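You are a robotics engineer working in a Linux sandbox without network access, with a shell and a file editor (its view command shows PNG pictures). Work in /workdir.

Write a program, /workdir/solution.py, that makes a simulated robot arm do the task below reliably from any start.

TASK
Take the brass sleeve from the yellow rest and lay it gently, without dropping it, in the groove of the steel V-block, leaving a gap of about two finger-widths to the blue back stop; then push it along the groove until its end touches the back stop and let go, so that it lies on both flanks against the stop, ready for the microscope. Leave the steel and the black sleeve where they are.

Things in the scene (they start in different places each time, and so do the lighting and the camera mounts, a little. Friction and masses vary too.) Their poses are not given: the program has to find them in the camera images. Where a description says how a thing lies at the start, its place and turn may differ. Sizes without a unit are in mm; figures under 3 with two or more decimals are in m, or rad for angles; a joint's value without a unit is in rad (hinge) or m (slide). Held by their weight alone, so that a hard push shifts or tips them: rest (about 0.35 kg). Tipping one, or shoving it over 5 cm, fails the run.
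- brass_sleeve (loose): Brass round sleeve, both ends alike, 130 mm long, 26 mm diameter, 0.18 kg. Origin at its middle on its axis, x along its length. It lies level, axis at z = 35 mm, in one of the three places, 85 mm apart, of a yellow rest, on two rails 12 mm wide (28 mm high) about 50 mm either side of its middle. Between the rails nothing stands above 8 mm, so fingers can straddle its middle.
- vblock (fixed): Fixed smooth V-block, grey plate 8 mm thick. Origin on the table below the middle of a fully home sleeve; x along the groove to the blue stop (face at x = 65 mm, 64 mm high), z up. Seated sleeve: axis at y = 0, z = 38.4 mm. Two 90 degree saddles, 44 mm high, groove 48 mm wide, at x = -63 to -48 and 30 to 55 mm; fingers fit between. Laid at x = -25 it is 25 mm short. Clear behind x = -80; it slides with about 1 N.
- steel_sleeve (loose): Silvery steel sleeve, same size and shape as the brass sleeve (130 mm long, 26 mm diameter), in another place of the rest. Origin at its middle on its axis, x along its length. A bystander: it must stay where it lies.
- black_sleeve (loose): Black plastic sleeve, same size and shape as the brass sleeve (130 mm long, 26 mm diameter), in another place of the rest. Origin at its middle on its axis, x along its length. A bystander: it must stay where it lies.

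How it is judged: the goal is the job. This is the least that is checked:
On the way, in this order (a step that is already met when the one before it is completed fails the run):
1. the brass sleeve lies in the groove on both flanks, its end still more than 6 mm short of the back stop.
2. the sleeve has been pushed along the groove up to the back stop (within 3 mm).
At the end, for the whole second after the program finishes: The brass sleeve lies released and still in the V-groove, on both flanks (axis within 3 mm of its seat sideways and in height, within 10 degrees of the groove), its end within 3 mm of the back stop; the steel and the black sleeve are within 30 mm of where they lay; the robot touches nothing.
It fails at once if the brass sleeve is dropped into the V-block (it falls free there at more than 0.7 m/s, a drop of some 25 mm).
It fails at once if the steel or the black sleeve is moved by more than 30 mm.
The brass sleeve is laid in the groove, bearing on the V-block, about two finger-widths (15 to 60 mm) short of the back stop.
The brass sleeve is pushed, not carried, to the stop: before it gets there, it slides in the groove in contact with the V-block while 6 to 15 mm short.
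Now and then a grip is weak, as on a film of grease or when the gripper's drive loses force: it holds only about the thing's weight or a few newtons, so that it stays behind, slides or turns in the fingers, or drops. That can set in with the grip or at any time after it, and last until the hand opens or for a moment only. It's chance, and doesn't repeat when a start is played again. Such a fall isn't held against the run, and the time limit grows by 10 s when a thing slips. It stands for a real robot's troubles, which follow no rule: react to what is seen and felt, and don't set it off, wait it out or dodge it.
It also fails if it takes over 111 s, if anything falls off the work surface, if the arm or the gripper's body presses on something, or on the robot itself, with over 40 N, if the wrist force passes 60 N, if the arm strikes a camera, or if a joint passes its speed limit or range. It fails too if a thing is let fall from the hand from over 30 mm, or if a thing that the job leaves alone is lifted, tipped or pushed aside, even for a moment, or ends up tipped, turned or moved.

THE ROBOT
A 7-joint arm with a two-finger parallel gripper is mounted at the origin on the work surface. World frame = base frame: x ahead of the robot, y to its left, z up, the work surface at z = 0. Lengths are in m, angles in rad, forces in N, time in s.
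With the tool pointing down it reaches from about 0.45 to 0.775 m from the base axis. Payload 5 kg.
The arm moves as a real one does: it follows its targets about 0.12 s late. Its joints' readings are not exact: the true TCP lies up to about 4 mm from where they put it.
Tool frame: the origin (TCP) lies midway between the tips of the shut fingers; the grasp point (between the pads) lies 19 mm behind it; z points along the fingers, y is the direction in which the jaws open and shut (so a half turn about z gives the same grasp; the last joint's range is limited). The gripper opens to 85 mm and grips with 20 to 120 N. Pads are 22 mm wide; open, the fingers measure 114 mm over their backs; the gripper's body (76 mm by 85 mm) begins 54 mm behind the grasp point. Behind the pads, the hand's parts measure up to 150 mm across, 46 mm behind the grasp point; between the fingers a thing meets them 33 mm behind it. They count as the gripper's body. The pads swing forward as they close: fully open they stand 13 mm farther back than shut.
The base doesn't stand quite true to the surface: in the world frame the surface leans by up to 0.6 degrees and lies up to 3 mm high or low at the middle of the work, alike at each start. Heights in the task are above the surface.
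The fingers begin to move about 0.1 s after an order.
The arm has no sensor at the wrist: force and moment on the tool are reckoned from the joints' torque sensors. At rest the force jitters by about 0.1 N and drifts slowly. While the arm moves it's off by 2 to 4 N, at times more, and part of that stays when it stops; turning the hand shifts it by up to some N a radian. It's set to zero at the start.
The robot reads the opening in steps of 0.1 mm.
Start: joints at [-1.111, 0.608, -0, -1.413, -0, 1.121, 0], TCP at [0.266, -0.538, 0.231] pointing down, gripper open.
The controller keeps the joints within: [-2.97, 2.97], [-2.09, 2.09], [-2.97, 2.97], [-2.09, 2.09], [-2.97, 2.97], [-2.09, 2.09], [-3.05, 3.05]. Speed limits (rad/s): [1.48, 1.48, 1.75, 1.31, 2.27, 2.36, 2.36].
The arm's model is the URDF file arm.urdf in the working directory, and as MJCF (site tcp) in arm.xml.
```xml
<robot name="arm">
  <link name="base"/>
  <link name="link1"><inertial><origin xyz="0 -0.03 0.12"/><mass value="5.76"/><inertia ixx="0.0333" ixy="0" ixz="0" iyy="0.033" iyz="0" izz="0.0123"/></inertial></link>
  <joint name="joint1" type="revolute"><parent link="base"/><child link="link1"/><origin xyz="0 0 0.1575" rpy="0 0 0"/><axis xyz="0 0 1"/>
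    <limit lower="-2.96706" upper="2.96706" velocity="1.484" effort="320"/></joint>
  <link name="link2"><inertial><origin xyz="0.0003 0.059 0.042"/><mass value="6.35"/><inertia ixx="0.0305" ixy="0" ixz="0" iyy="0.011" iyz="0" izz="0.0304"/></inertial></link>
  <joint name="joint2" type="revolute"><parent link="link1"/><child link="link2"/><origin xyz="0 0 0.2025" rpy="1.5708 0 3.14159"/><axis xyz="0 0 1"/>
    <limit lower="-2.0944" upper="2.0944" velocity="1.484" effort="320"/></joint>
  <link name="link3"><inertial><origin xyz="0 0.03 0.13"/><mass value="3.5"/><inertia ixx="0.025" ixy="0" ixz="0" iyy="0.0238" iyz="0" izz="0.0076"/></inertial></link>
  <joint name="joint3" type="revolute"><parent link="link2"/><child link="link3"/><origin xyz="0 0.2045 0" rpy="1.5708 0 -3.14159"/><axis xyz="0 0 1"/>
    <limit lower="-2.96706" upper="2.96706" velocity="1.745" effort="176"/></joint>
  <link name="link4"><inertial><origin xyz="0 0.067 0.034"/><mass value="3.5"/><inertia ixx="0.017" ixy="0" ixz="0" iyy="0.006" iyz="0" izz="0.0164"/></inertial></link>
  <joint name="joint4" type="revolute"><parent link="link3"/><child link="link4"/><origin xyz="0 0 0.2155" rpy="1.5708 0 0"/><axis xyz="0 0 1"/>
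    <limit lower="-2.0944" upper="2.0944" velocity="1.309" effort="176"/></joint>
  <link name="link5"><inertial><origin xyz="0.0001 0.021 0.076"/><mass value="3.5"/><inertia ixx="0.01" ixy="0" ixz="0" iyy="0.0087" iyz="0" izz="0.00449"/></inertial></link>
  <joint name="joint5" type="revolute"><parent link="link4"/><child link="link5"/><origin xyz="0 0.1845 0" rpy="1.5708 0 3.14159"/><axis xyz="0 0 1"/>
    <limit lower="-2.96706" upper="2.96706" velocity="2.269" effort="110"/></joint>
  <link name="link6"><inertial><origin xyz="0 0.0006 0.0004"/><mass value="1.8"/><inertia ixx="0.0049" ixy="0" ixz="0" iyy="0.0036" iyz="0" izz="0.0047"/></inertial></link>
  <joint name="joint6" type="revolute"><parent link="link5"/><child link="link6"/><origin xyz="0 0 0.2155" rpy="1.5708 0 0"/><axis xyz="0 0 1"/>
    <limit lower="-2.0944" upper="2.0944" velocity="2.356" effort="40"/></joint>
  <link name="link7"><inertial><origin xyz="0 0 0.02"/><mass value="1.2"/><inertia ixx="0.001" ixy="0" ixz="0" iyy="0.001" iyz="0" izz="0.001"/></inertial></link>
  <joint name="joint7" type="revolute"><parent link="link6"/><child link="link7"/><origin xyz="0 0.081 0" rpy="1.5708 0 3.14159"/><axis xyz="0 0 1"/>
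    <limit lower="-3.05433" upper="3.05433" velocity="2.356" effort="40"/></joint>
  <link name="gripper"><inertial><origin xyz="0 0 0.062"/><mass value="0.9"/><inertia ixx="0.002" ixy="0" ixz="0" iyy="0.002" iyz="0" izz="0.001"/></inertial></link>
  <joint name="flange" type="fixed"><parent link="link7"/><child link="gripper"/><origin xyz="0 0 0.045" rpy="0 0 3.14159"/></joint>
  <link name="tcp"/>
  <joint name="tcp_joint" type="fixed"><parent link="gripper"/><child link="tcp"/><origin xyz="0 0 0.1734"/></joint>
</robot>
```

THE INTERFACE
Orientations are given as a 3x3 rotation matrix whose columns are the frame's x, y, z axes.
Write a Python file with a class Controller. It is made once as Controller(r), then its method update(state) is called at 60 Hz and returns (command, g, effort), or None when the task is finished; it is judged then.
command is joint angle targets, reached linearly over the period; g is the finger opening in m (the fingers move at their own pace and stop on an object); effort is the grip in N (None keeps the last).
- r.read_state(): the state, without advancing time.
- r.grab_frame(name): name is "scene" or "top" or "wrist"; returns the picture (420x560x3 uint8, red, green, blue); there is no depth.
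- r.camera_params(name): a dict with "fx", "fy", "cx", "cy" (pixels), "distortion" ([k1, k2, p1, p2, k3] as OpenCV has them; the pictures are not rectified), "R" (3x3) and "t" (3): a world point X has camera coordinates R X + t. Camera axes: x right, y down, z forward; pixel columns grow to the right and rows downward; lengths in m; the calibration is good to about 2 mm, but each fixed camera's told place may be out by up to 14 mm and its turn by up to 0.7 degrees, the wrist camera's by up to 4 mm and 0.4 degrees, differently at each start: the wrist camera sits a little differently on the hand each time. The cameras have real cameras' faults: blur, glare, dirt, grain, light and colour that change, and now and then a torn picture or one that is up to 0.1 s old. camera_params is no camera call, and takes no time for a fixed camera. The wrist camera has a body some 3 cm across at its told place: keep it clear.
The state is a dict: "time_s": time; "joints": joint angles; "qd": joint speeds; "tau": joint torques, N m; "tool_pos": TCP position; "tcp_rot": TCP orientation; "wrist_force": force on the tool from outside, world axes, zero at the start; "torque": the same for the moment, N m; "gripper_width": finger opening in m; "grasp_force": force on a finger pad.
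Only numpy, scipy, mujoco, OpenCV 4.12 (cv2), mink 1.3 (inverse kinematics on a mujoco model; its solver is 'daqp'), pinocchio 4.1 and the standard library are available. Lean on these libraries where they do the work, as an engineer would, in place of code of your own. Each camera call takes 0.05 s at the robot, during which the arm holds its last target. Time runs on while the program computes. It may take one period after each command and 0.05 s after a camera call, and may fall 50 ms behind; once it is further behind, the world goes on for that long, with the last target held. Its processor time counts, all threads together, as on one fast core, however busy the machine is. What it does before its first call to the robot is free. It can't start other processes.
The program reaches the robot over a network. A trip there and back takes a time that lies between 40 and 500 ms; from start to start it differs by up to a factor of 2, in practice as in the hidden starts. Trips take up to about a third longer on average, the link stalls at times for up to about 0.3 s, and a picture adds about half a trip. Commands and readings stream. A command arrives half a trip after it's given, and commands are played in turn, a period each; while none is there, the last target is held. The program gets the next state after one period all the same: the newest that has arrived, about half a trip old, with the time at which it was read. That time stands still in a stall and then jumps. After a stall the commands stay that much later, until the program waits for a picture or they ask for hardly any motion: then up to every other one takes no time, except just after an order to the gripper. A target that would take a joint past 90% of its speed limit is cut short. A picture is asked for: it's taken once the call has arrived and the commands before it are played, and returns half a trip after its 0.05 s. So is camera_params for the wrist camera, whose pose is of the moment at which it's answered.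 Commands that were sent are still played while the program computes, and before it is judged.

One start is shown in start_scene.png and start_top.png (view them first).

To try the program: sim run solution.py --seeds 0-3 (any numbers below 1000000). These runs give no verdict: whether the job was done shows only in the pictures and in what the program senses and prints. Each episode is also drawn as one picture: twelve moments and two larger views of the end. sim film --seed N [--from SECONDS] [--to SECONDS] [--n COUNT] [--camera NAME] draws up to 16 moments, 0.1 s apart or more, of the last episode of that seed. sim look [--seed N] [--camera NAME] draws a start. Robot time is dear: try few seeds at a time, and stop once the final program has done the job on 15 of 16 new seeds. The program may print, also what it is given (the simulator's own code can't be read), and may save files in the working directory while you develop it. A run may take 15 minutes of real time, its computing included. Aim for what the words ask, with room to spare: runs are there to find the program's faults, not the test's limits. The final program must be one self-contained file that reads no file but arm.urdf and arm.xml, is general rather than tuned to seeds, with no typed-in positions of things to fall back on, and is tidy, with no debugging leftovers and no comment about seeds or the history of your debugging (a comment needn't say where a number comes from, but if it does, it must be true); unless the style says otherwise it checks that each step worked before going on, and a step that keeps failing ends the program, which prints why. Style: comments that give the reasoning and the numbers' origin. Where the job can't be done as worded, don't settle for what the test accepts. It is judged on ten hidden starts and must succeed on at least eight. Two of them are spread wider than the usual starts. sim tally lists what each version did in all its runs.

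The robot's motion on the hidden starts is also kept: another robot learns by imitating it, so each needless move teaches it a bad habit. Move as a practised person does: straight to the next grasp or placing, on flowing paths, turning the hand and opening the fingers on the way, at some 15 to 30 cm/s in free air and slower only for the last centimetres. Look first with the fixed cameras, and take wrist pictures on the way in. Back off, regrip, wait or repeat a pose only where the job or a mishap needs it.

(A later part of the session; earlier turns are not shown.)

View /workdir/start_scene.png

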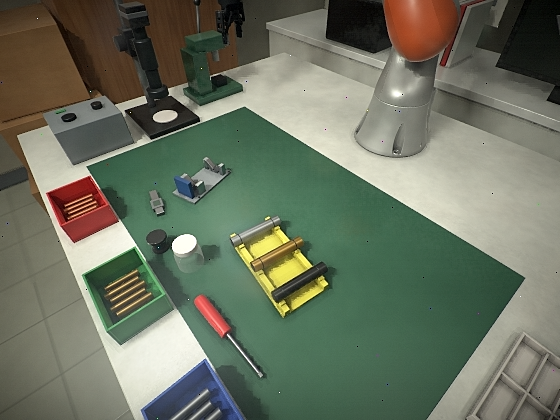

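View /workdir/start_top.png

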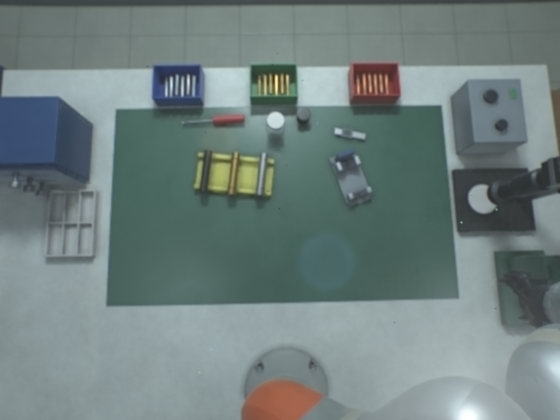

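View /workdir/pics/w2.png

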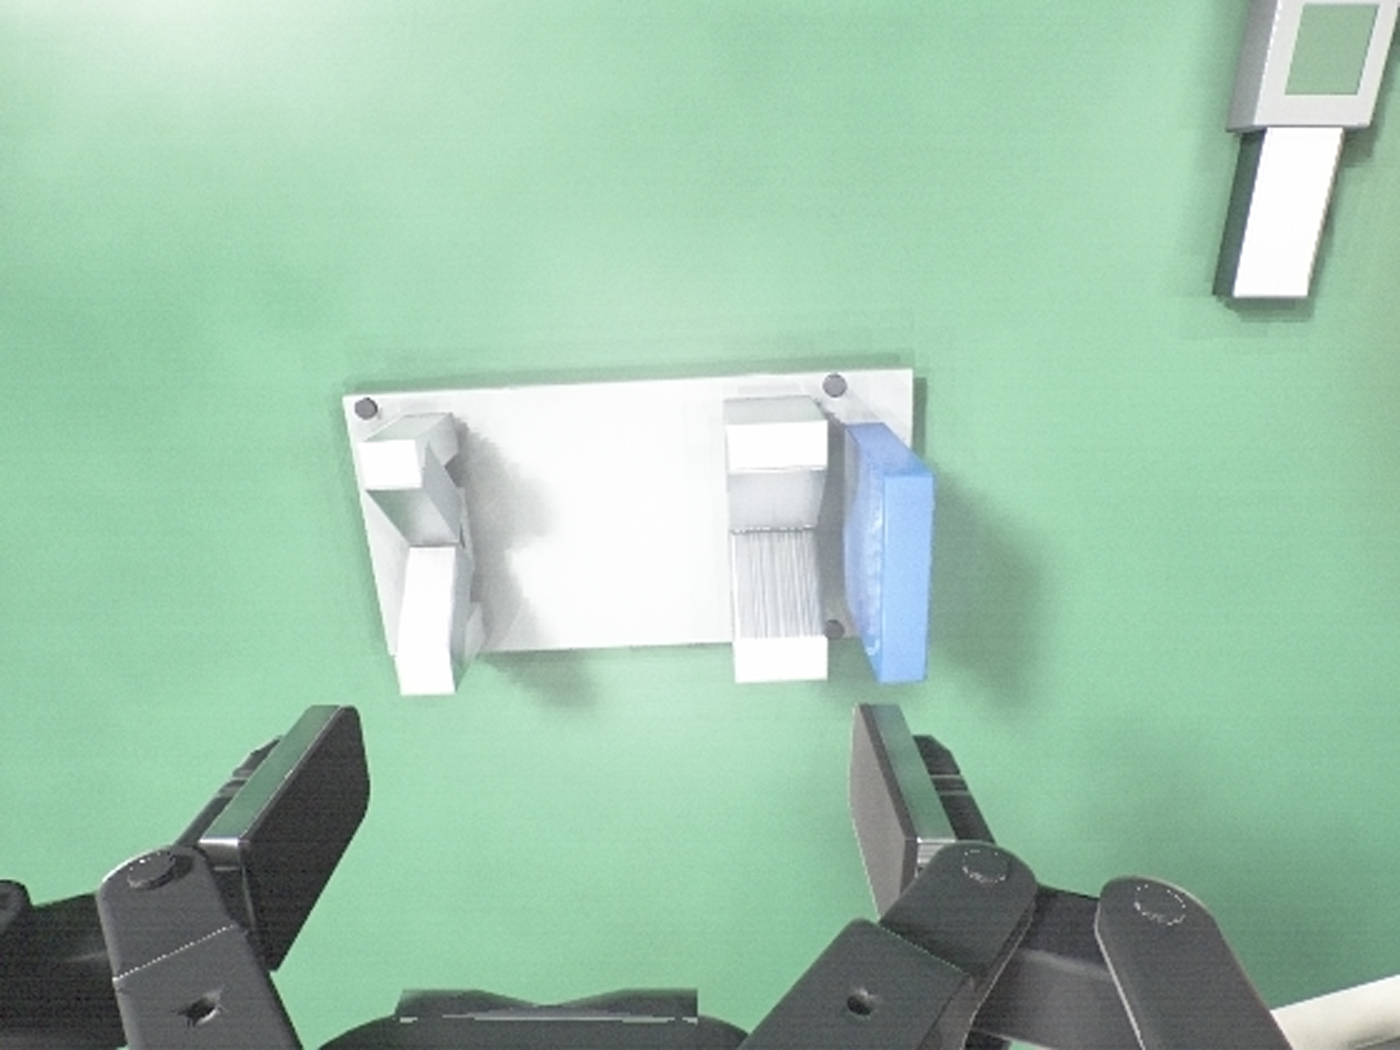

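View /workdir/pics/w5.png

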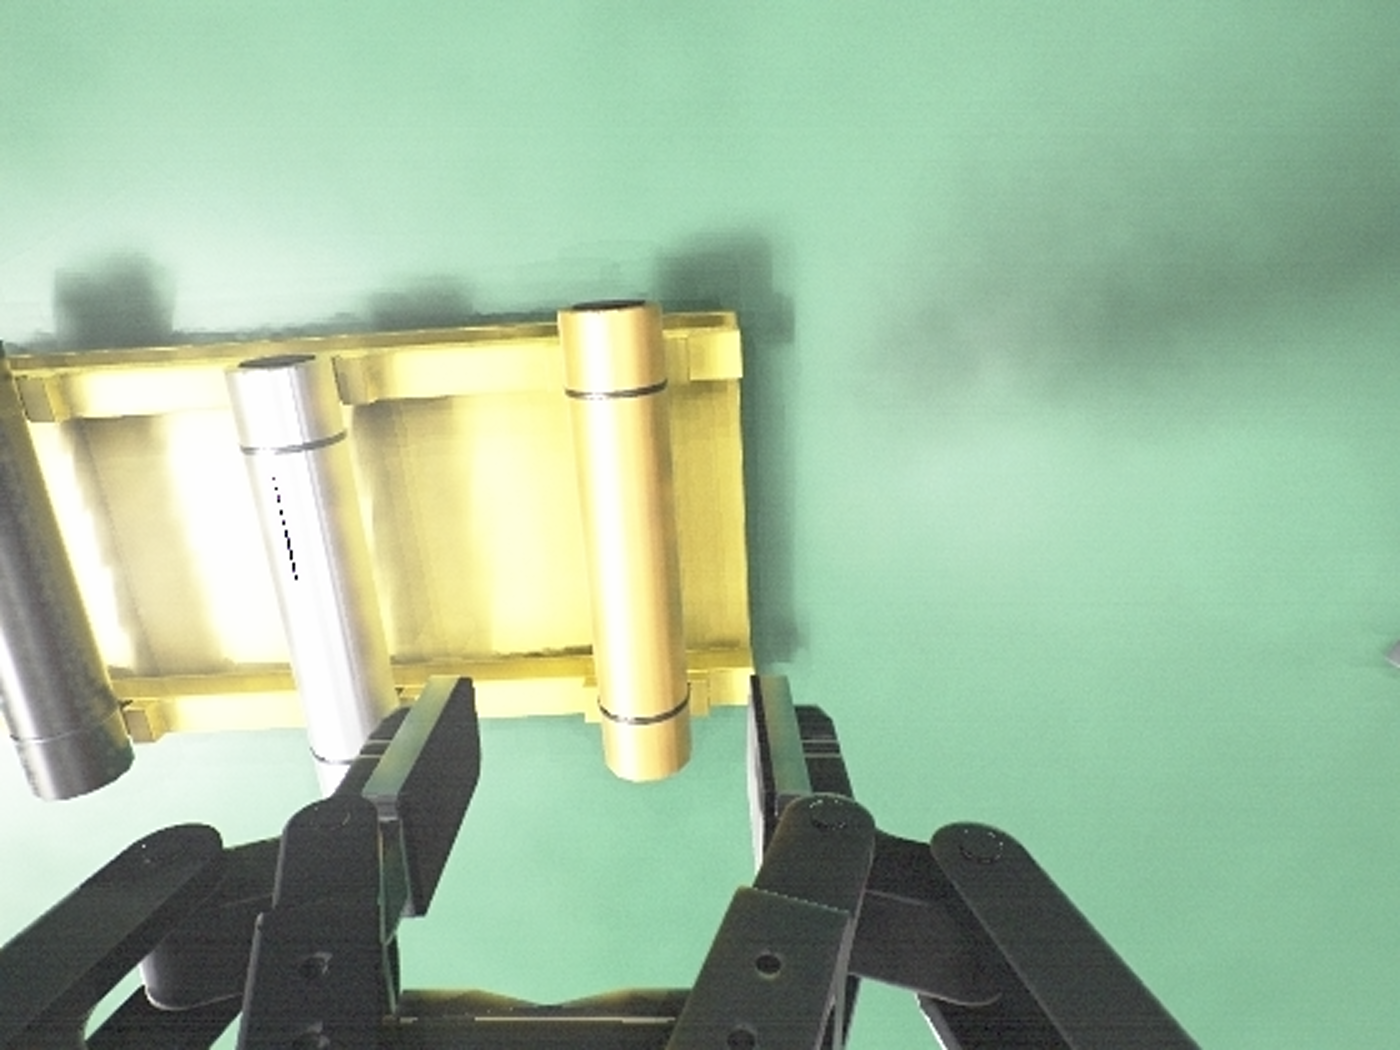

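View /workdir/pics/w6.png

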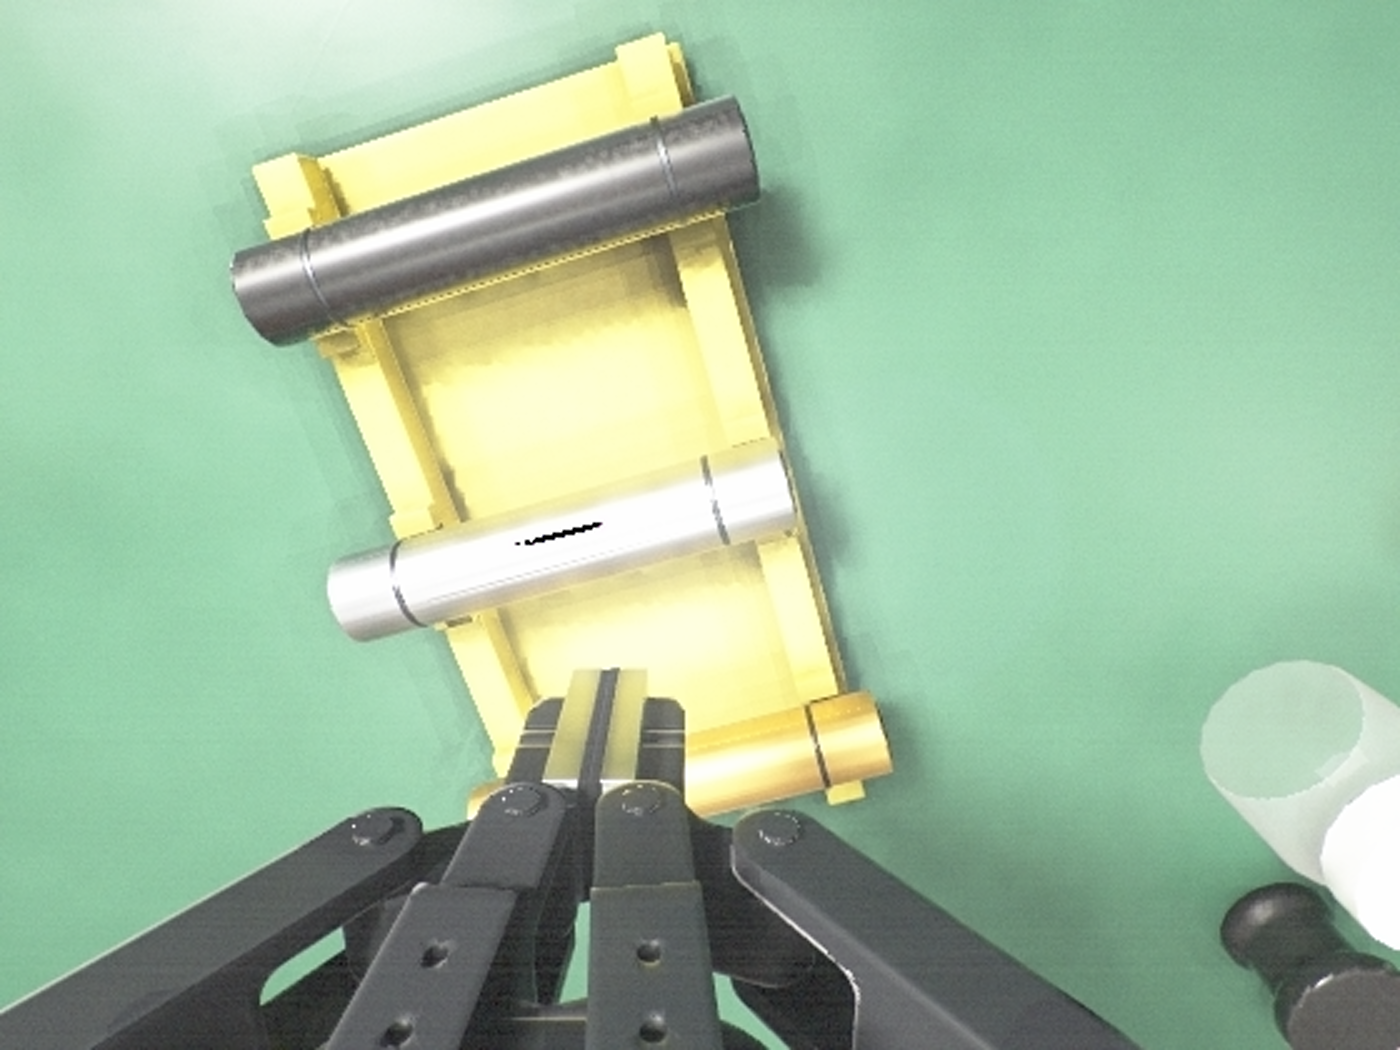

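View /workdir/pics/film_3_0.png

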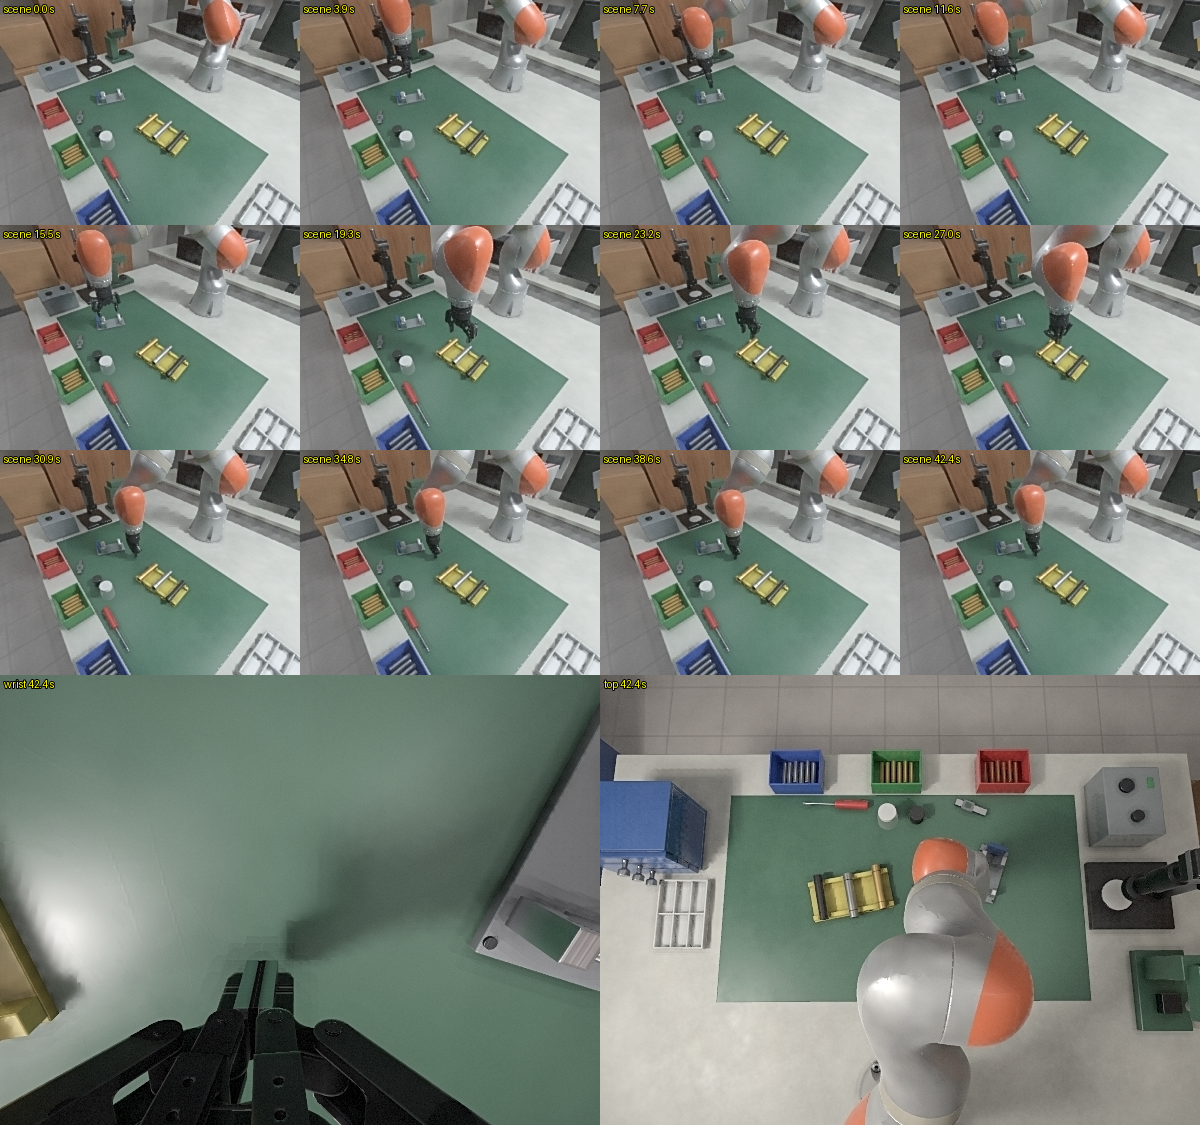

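```bash
cd /workdir; cat > dev/ba.py <<'E'
import pickle,numpy as np,cv2
from scipy.optimize import least_squares
from scipy.spatial.transform import Rotation as Rot
from scipy.ndimage import map_coordinates
np.set_printoptions(precision=2,suppress=True,linewidth=200)
d=pickle.load(open('data/p1.pkl','rb'));V=d['pics'][2:]
p=V[0]['p'];K=np.array([[p['fx'],0,p['cx']],[0,p['fy'],p['cy']],[0,0,1]]);D=p['distortion']
def bp(v,X,Y,z):
    p=v['p'];x=cv2.undistortPoints(np.array([[[(X+.5)/2.5-.5,(Y+.5)/2.5-.5]]]),K,D)[0,0];C=-p['R'].T@p['t'];r=p['R'].T@np.r_[x,1];return C+r*(z-C[2])/r[2]
a=bp(V[1],434,266,.064);b=bp(V[1],716,271,.064);y=(a-b)/np.linalg.norm(a-b);x=np.array([y[1],-y[0],0]);o=(a+b)/2-.065*x;o[2]=0
R=np.c_[x,y,[0,0,1]]
for X,Y,z in [(431,173,8),(772,182,8),(744,756,8),(429,202,64),(717,207,64),(716,271,64),(420,310,44),(477,311,44),(484,424,44),(748,429,44),(694,428,44),(455,725,44),(504,776,44),(733,780,44),(755,275,9)]:
    print(R.T@(bp(V[1],X,Y,z/1e3)-o)*1e3)
print(o,np.arctan2(x[1],x[0]))
def rect(x0,x1,y0,y1,z):
    c=np.array([[x0,y0,z],[x1,y0,z],[x1,y1,z],[x0,y1,z]]);P=[];T=[]
    for i in range(4):
        u=np.linspace(.12,.88,14)[:,None];e=c[(i+1)%4]-c[i];P.append(c[i]+u*e);T.append(np.tile(e/np.linalg.norm(e),(14,1)))
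    return np.vstack(P),np.vstack(T)
names='px0 px1 pw sx1 sw yo yi sx0 fx0 fx1 rx0 rx1 zs zp zsad'.split()
g0=np.array([-70,90,45,77,30,36,24,65,30,55,-63,-48,64,8,44.])
def model(g):
    px0,px1,pw,sx1,sw,yo,yi,sx0,fx0,fx1,rx0,rx1,zs,zp,zd=g
    L=[rect(px0,px1,-pw,pw,zp),rect(sx0,sx1,-sw,sw,zs)]+[rect(a,b,s*yi,s*yo,zd) for a,b in[(fx0,fx1),(rx0,rx1)] for s in(1,-1)]
    return np.vstack([l[0] for l in L])/1e3,np.vstack([l[1] for l in L])
def proj(th,k):
    P,T=model(th[12:27]);Rb=Rot.from_rotvec(th[3:6]/1e3).as_matrix()@R;ob=o+th[:3]/1e3
    out=[]
    for Q in(P,P+T*1e-3):
        W=Q@Rb.T+ob;c=W@V[k]['p']['R'].T+V[k]['p']['t']
        c=(c-th[6:9]/1e3)@Rot.from_rotvec(th[9:12]/1e3).as_matrix()
        K2=K.copy();K2[0,0]*=1+th[27]/1e3;K2[1,1]*=1+th[27]/1e3
        out.append(cv2.projectPoints(c,np.zeros(3),np.zeros(3),K2,D)[0][:,0])
    t=out[1]-out[0];t/=np.linalg.norm(t,axis=1)[:,None];return out[0],np.c_[-t[:,1],t[:,0]]
th=np.r_[np.zeros(12),g0,0];th0=th.copy()
sig=np.r_[[10]*3,[8,8,30],[3]*3,[5]*3,[5]*6,[1.]*6,[.3]*3,3]
for w in [12,9,6,4,3,2,2]:
    M=[]
    for k in range(4):
        uv,n=proj(th,k);s=np.arange(-w-1,w+1.01,.25);im=cv2.GaussianBlur(V[k]['im'].astype('f4'),(0,0),.7)
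        q=uv[:,None]+s[None,:,None]*n[:,None];pr=np.stack([map_coordinates(im[...,c],[q[...,1],q[...,0]],order=3 if w<3 else 1) for c in range(3)],-1)
        g=np.linalg.norm(pr[:,4:]-pr[:,:-4],axis=2);s=s[2:-2];i=(g*np.exp(-.5*(s/w)**2)).argmax(1);M.append((uv+s[i][:,None]*n,n,g.max(1)>12))
    def res(t): return np.concatenate([((proj(t,k)[0]-M[k][0])*M[k][1]).sum(1)*M[k][2] for k in range(4)]+[.5*(t-th0)/sig])
    r=least_squares(res,th,loss='cauchy',f_scale=w/5);th=r.x
    print(w,th[:12],np.median(abs(r.fun)),th[27]);print(dict(zip(names,th[12:].round(2).tolist())))
ims=[]
for k in range(4):
    im=cv2.resize(V[k]['im'],None,fx=2,fy=2)
    for u in proj(th,k)[0]: cv2.circle(im,tuple(((u*2+.5)*8).astype(int).tolist()),8,(255,0,0),-1,shift=3)
    ims.append(im[:700,200:900])
cv2.imwrite('pics/a.png',np.vstack([np.hstack(ims[:2]),np.hstack(ims[2:])])[...,::-1])
E
python dev/ba.py
```

View /workdir/pics/a.png

```text
[84.82 42.7   8.  ]
[ 84.22 -41.1    8.  ]
[-80.   -40.36   8.  ]
[76.5  26.94 64.  ]
[ 76.52 -26.71  64.  ]
[ 65.   -26.84  64.  ]
[54.97 36.53 44.  ]
[54.95 24.15 44.  ]
[30.07 24.04 44.  ]
[ 30.08 -35.33  44.  ]
[ 30.06 -23.2   44.  ]
[-48.22  36.33  44.  ]
[-63.29  24.66  44.  ]
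[-63.1  -35.08  44.  ]
[ 62.03 -37.75   9.  ]
[ 0.62 -0.25  0.  ] -0.3209038302363272
12 [  2.41   0.03  -0.16   1.38  -3.85 -10.01  -0.63  -2.5   -0.84  -1.38   3.96   9.35] 0.39423241777666773 1.5447982350270404
{'px0': -78.91, 'px1': 85.05, 'pw': 41.9, 'sx1': 76.96, 'sw': 27.29, 'yo': 36.15, 'yi': 23.36, 'sx0': 65.09, 'fx0': 30.34, 'fx1': 55.24, 'rx0': -63.59, 'rx1': -47.57, 'zs': 63.68, 'zp': 8.43, 'zsad': 43.91}
9 [  2.47   0.06   1.08   2.93  -2.41 -10.85  -0.82  -2.42  -0.69  -2.03   4.79   9.4 ] 0.32707530253749306 -3.1090672333902942
{'px0': -79.49, 'px1': 84.9, 'pw': 41.86, 'sx1': 76.56, 'sw': 26.71, 'yo': 36.06, 'yi': 23.31, 'sx0': 65.12, 'fx0': 30.28, 'fx1': 55.2, 'rx0': -63.56, 'rx1': -47.51, 'zs': 64.35, 'zp': 7.98, 'zsad': 43.67}
6 [  2.49   0.04   0.86   2.58  -1.43 -12.59  -0.76  -2.4   -0.66  -1.71   4.5   10.91] 0.28726655885909813 -1.7893540942013595
{'px0': -79.51, 'px1': 84.85, 'pw': 41.84, 'sx1': 76.42, 'sw': 26.66, 'yo': 36.0, 'yi': 23.27, 'sx0': 65.02, 'fx0': 30.2, 'fx1': 55.09, 'rx0': -63.32, 'rx1': -47.53, 'zs': 64.4, 'zp': 7.9, 'zsad': 43.77}
4 [  2.54   0.03   0.51   2.17  -1.22 -13.79  -0.61  -2.36  -0.61  -1.06   3.76  11.67] 0.2590670722798349 -0.043189404314946826
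{'px0': -79.53, 'px1': 84.84, 'pw': 41.83, 'sx1': 76.32, 'sw': 26.61, 'yo': 35.95, 'yi': 23.22, 'sx0': 64.94, 'fx0': 30.13, 'fx1': 54.99, 'rx0': -63.13, 'rx1': -47.54, 'zs': 64.43, 'zp': 7.9, 'zsad': 43.85}
3 [  2.57   0.02  -0.16   2.02  -0.59 -14.54  -0.43  -2.23  -0.58   0.31   3.02  12.47] 0.24635597051988511 2.6201157606236656
{'px0': -79.55, 'px1': 84.87, 'pw': 41.83, 'sx1': 76.2, 'sw': 26.54, 'yo': 35.91, 'yi': 23.19, 'sx0': 64.85, 'fx0': 30.04, 'fx1': 54.92, 'rx0': -62.9, 'rx1': -47.59, 'zs': 64.68, 'zp': 7.88, 'zsad': 43.96}
2 [  2.64  -0.01  -0.55   1.5   -1.15 -14.37  -0.31  -2.34  -0.48   0.35   2.55  12.15] 0.19043719648847268 3.538940631381937
{'px0': -79.64, 'px1': 84.83, 'pw': 41.81, 'sx1': 76.18, 'sw': 26.52, 'yo': 35.89, 'yi': 23.14, 'sx0': 64.9, 'fx0': 30.04, 'fx1': 54.89, 'rx0': -62.92, 'rx1': -47.68, 'zs': 64.7, 'zp': 7.86, 'zsad': 44.03}
2 [  2.65  -0.    -0.68   1.35  -1.38 -14.42  -0.27  -2.34  -0.49   0.51   2.4   12.2 ] 0.22785464446916104 4.041463082471335
{'px0': -79.65, 'px1': 84.81, 'pw': 41.82, 'sx1': 76.2, 'sw': 26.51, 'yo': 35.88, 'yi': 23.14, 'sx0': 64.92, 'fx0': 30.04, 'fx1': 54.89, 'rx0': -62.92, 'rx1': -47.71, 'zs': 64.72, 'zp': 7.87, 'zsad': 44.03}
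```

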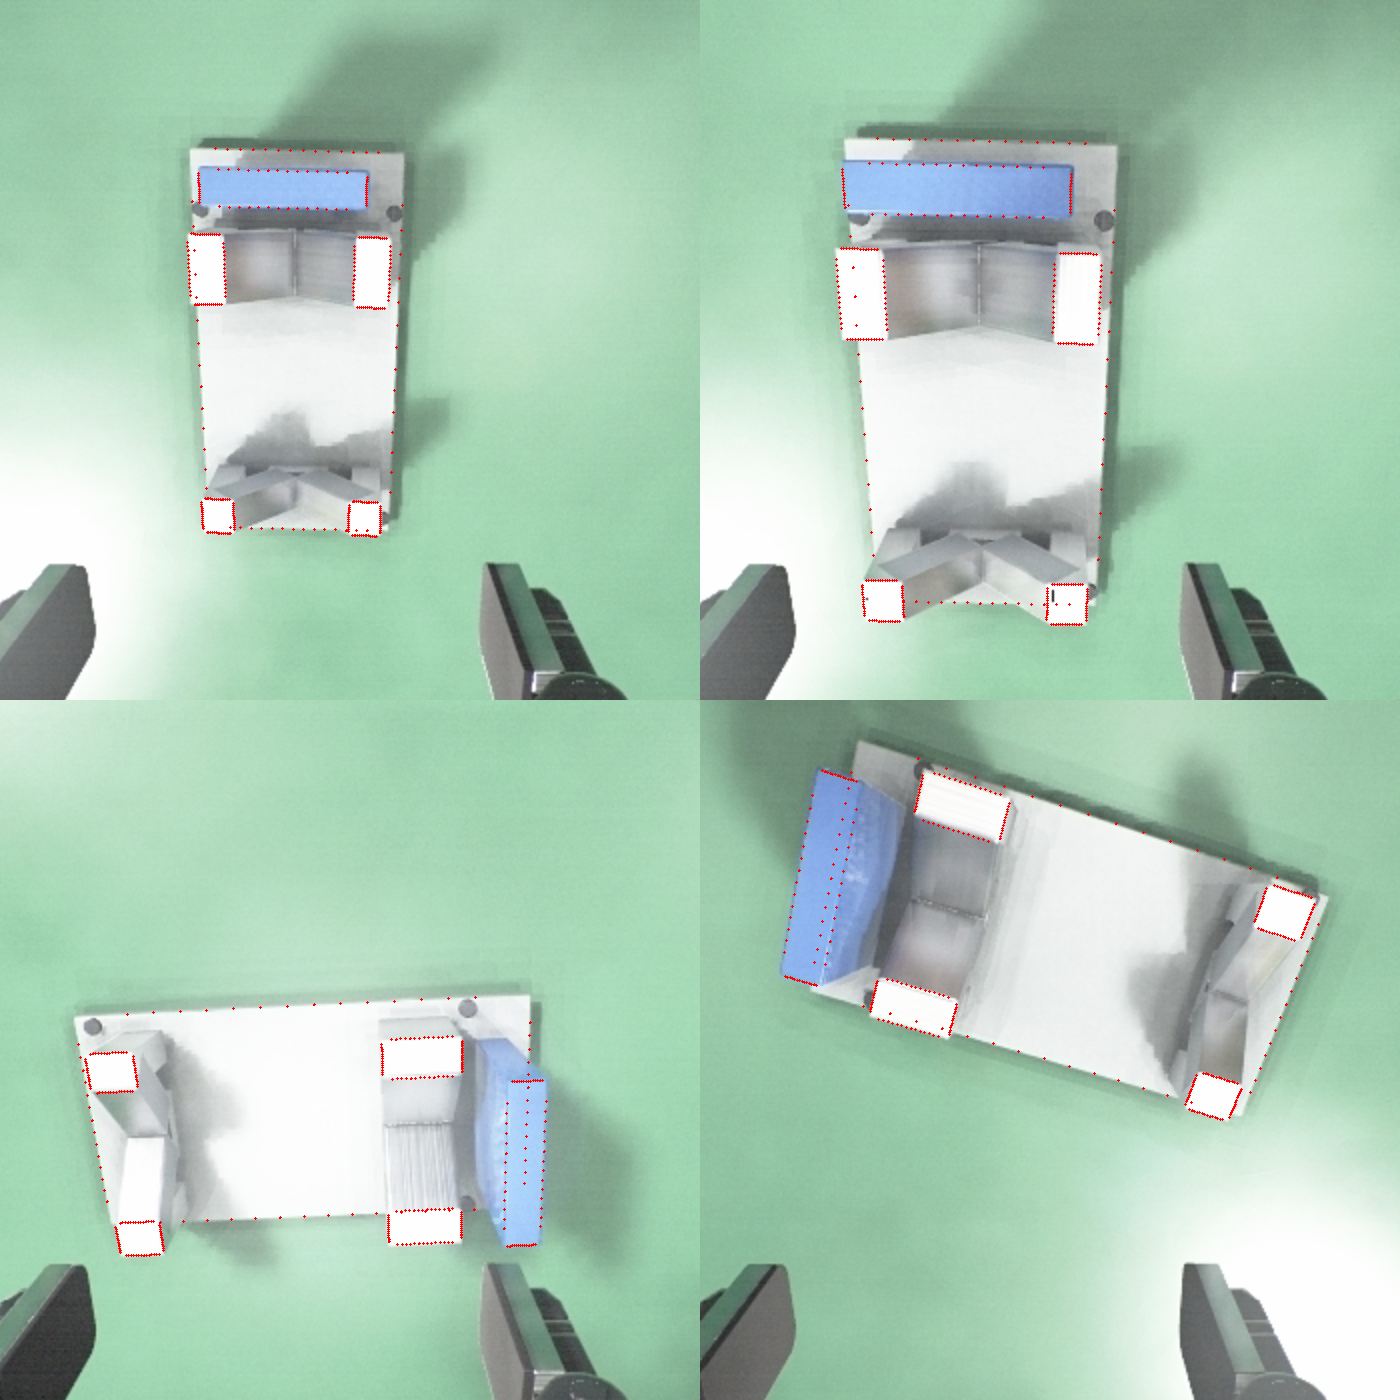

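```bash
cd /workdir; cat >> dev/ba.py <<'E'
v=V[2];p=v['p'];s=v['st2']
Rc=Rot.from_rotvec(th[9:12]/1e3).as_matrix()
def ray(v,X,Y):
    p=v['p'];x=cv2.undistortPoints(np.array([[[(X+.5)/2.5-.5,(Y+.5)/2.5-.5]]]),K,D)[0,0]
    return p['R'].T@(th[6:9]/1e3-p['t']),p['R'].T@Rc@np.r_[x,1]
def tool(X,Y,ax,val):
    C,r=ray(v,X,Y);C=s['tcp_rot'].T@(C-s['tool_pos']);r=s['tcp_rot'].T@r;return (C+r*(val/1e3-C[ax])/r[ax])*1e3
print('pads')
for X,Y in[(313,706),(340,706),(355,708),(205,838),(243,840),(897,704),(868,704),(857,706),(953,838),(918,838),(903,838)]: print(X,Y,tool(X,Y,0,11))
for X,Y in[(370,790),(276,968),(850,800),(879,915)]: print(X,Y,tool(X,Y,0,-11))
for X,Y in[(401,991),(697,991)]: print(X,Y,tool(X,Y,2,-70),tool(X,Y,2,-76))
def w(v,X,Y,z):
    C,r=ray(v,X,Y);return (C+r*(z/1e3-C[2])/r[2])*1e3
v=V[6]
for X,Y,z in [(328,598,48),(394,588,48),(714,497,48),(783,480,48),(254,163,28),(664,34,28),(298,153,28),(619,47,28),(683,43,8),(320,157,8),(863,797,28)]: print(X,Y,w(v,X,Y,z))
v=V[5]
for X,Y,z in [(608,311,48),(616,396,48),(645,720,48),(650,779,48),(738,329,28),(753,703,28)]: print(X,Y,w(v,X,Y,z))
cv2.imwrite('pics/a.png',cv2.resize(V[2]['im'][260:,:,::-1],None,fx=3,fy=3,interpolation=cv2.INTER_CUBIC))
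v=V[6];print('jar',w(v,1285,730,0),w(v,1200,735,0),[w(v,1323,860,z) for z in(50,70,90)])
E
python dev/ba.py | tail -38
```

```text
2 [  2.65  -0.    -0.68   1.35  -1.38 -14.42  -0.27  -2.34  -0.49   0.51   2.4   12.2 ] 0.22785464446916104 4.041463082471335
{'px0': -79.65, 'px1': 84.81, 'pw': 41.82, 'sx1': 76.2, 'sw': 26.51, 'yo': 35.88, 'yi': 23.14, 'sx0': 64.92, 'fx0': 30.04, 'fx1': 54.89, 'rx0': -62.92, 'rx1': -47.71, 'zs': 64.72, 'zp': 7.87, 'zsad': 44.03}
pads
313 706 [ 11.   -48.97 -17.01]
340 706 [ 11.   -44.36 -17.07]
355 708 [ 11.   -41.55 -17.75]
205 838 [ 11.   -49.26 -50.26]
243 840 [ 11.   -44.   -50.72]
897 704 [ 11.    48.85 -18.41]
868 704 [ 11.    44.05 -18.26]
857 706 [ 11.    42.11 -18.84]
953 838 [ 11.    48.67 -51.83]
918 838 [ 11.    44.15 -51.71]
903 838 [ 11.    42.22 -51.65]
370 790 [-11.   -44.94  -9.91]
276 968 [-11.   -43.66 -50.43]
850 800 [-11.    42.8  -14.32]
879 915 [-11.    42.43 -41.82]
401 991 [  5.99 -17.59 -70.  ] [ 12.56 -14.8  -76.  ]
697 991 [  5.58  15.41 -70.  ] [ 12.18  15.47 -76.  ]
328 598 [484.13 148.13  48.  ]
394 588 [502.93 149.57  48.  ]
714 497 [591.86 168.13  48.  ]
783 480 [610.12 171.25  48.  ]
254 163 [481.57 260.91  28.  ]
664 34 [588.69 281.19  28.  ]
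298 153 [493.34 262.26  28.  ]
619 47 [577.42 279.26  28.  ]
683 43 [593.23 282.67   8.  ]
320 157 [490.76 263.13   8.  ]
863 797 [632.6   55.54  28.  ]
608 311 [637.04  84.32  48.  ]
616 396 [617.4   80.28  48.  ]
645 720 [529.56  62.83  48.  ]
650 779 [510.68  59.2   48.  ]
738 329 [635.17  52.37  28.  ]
753 703 [527.3   31.14  28.  ]
jar [789.78  48.91   0.  ] [759.24  49.55   0.  ] [array([770.46,  36.05,  50.  ]), array([753.68,  54.68,  70.  ]), array([736.9,  73.3,  90. ])]
```

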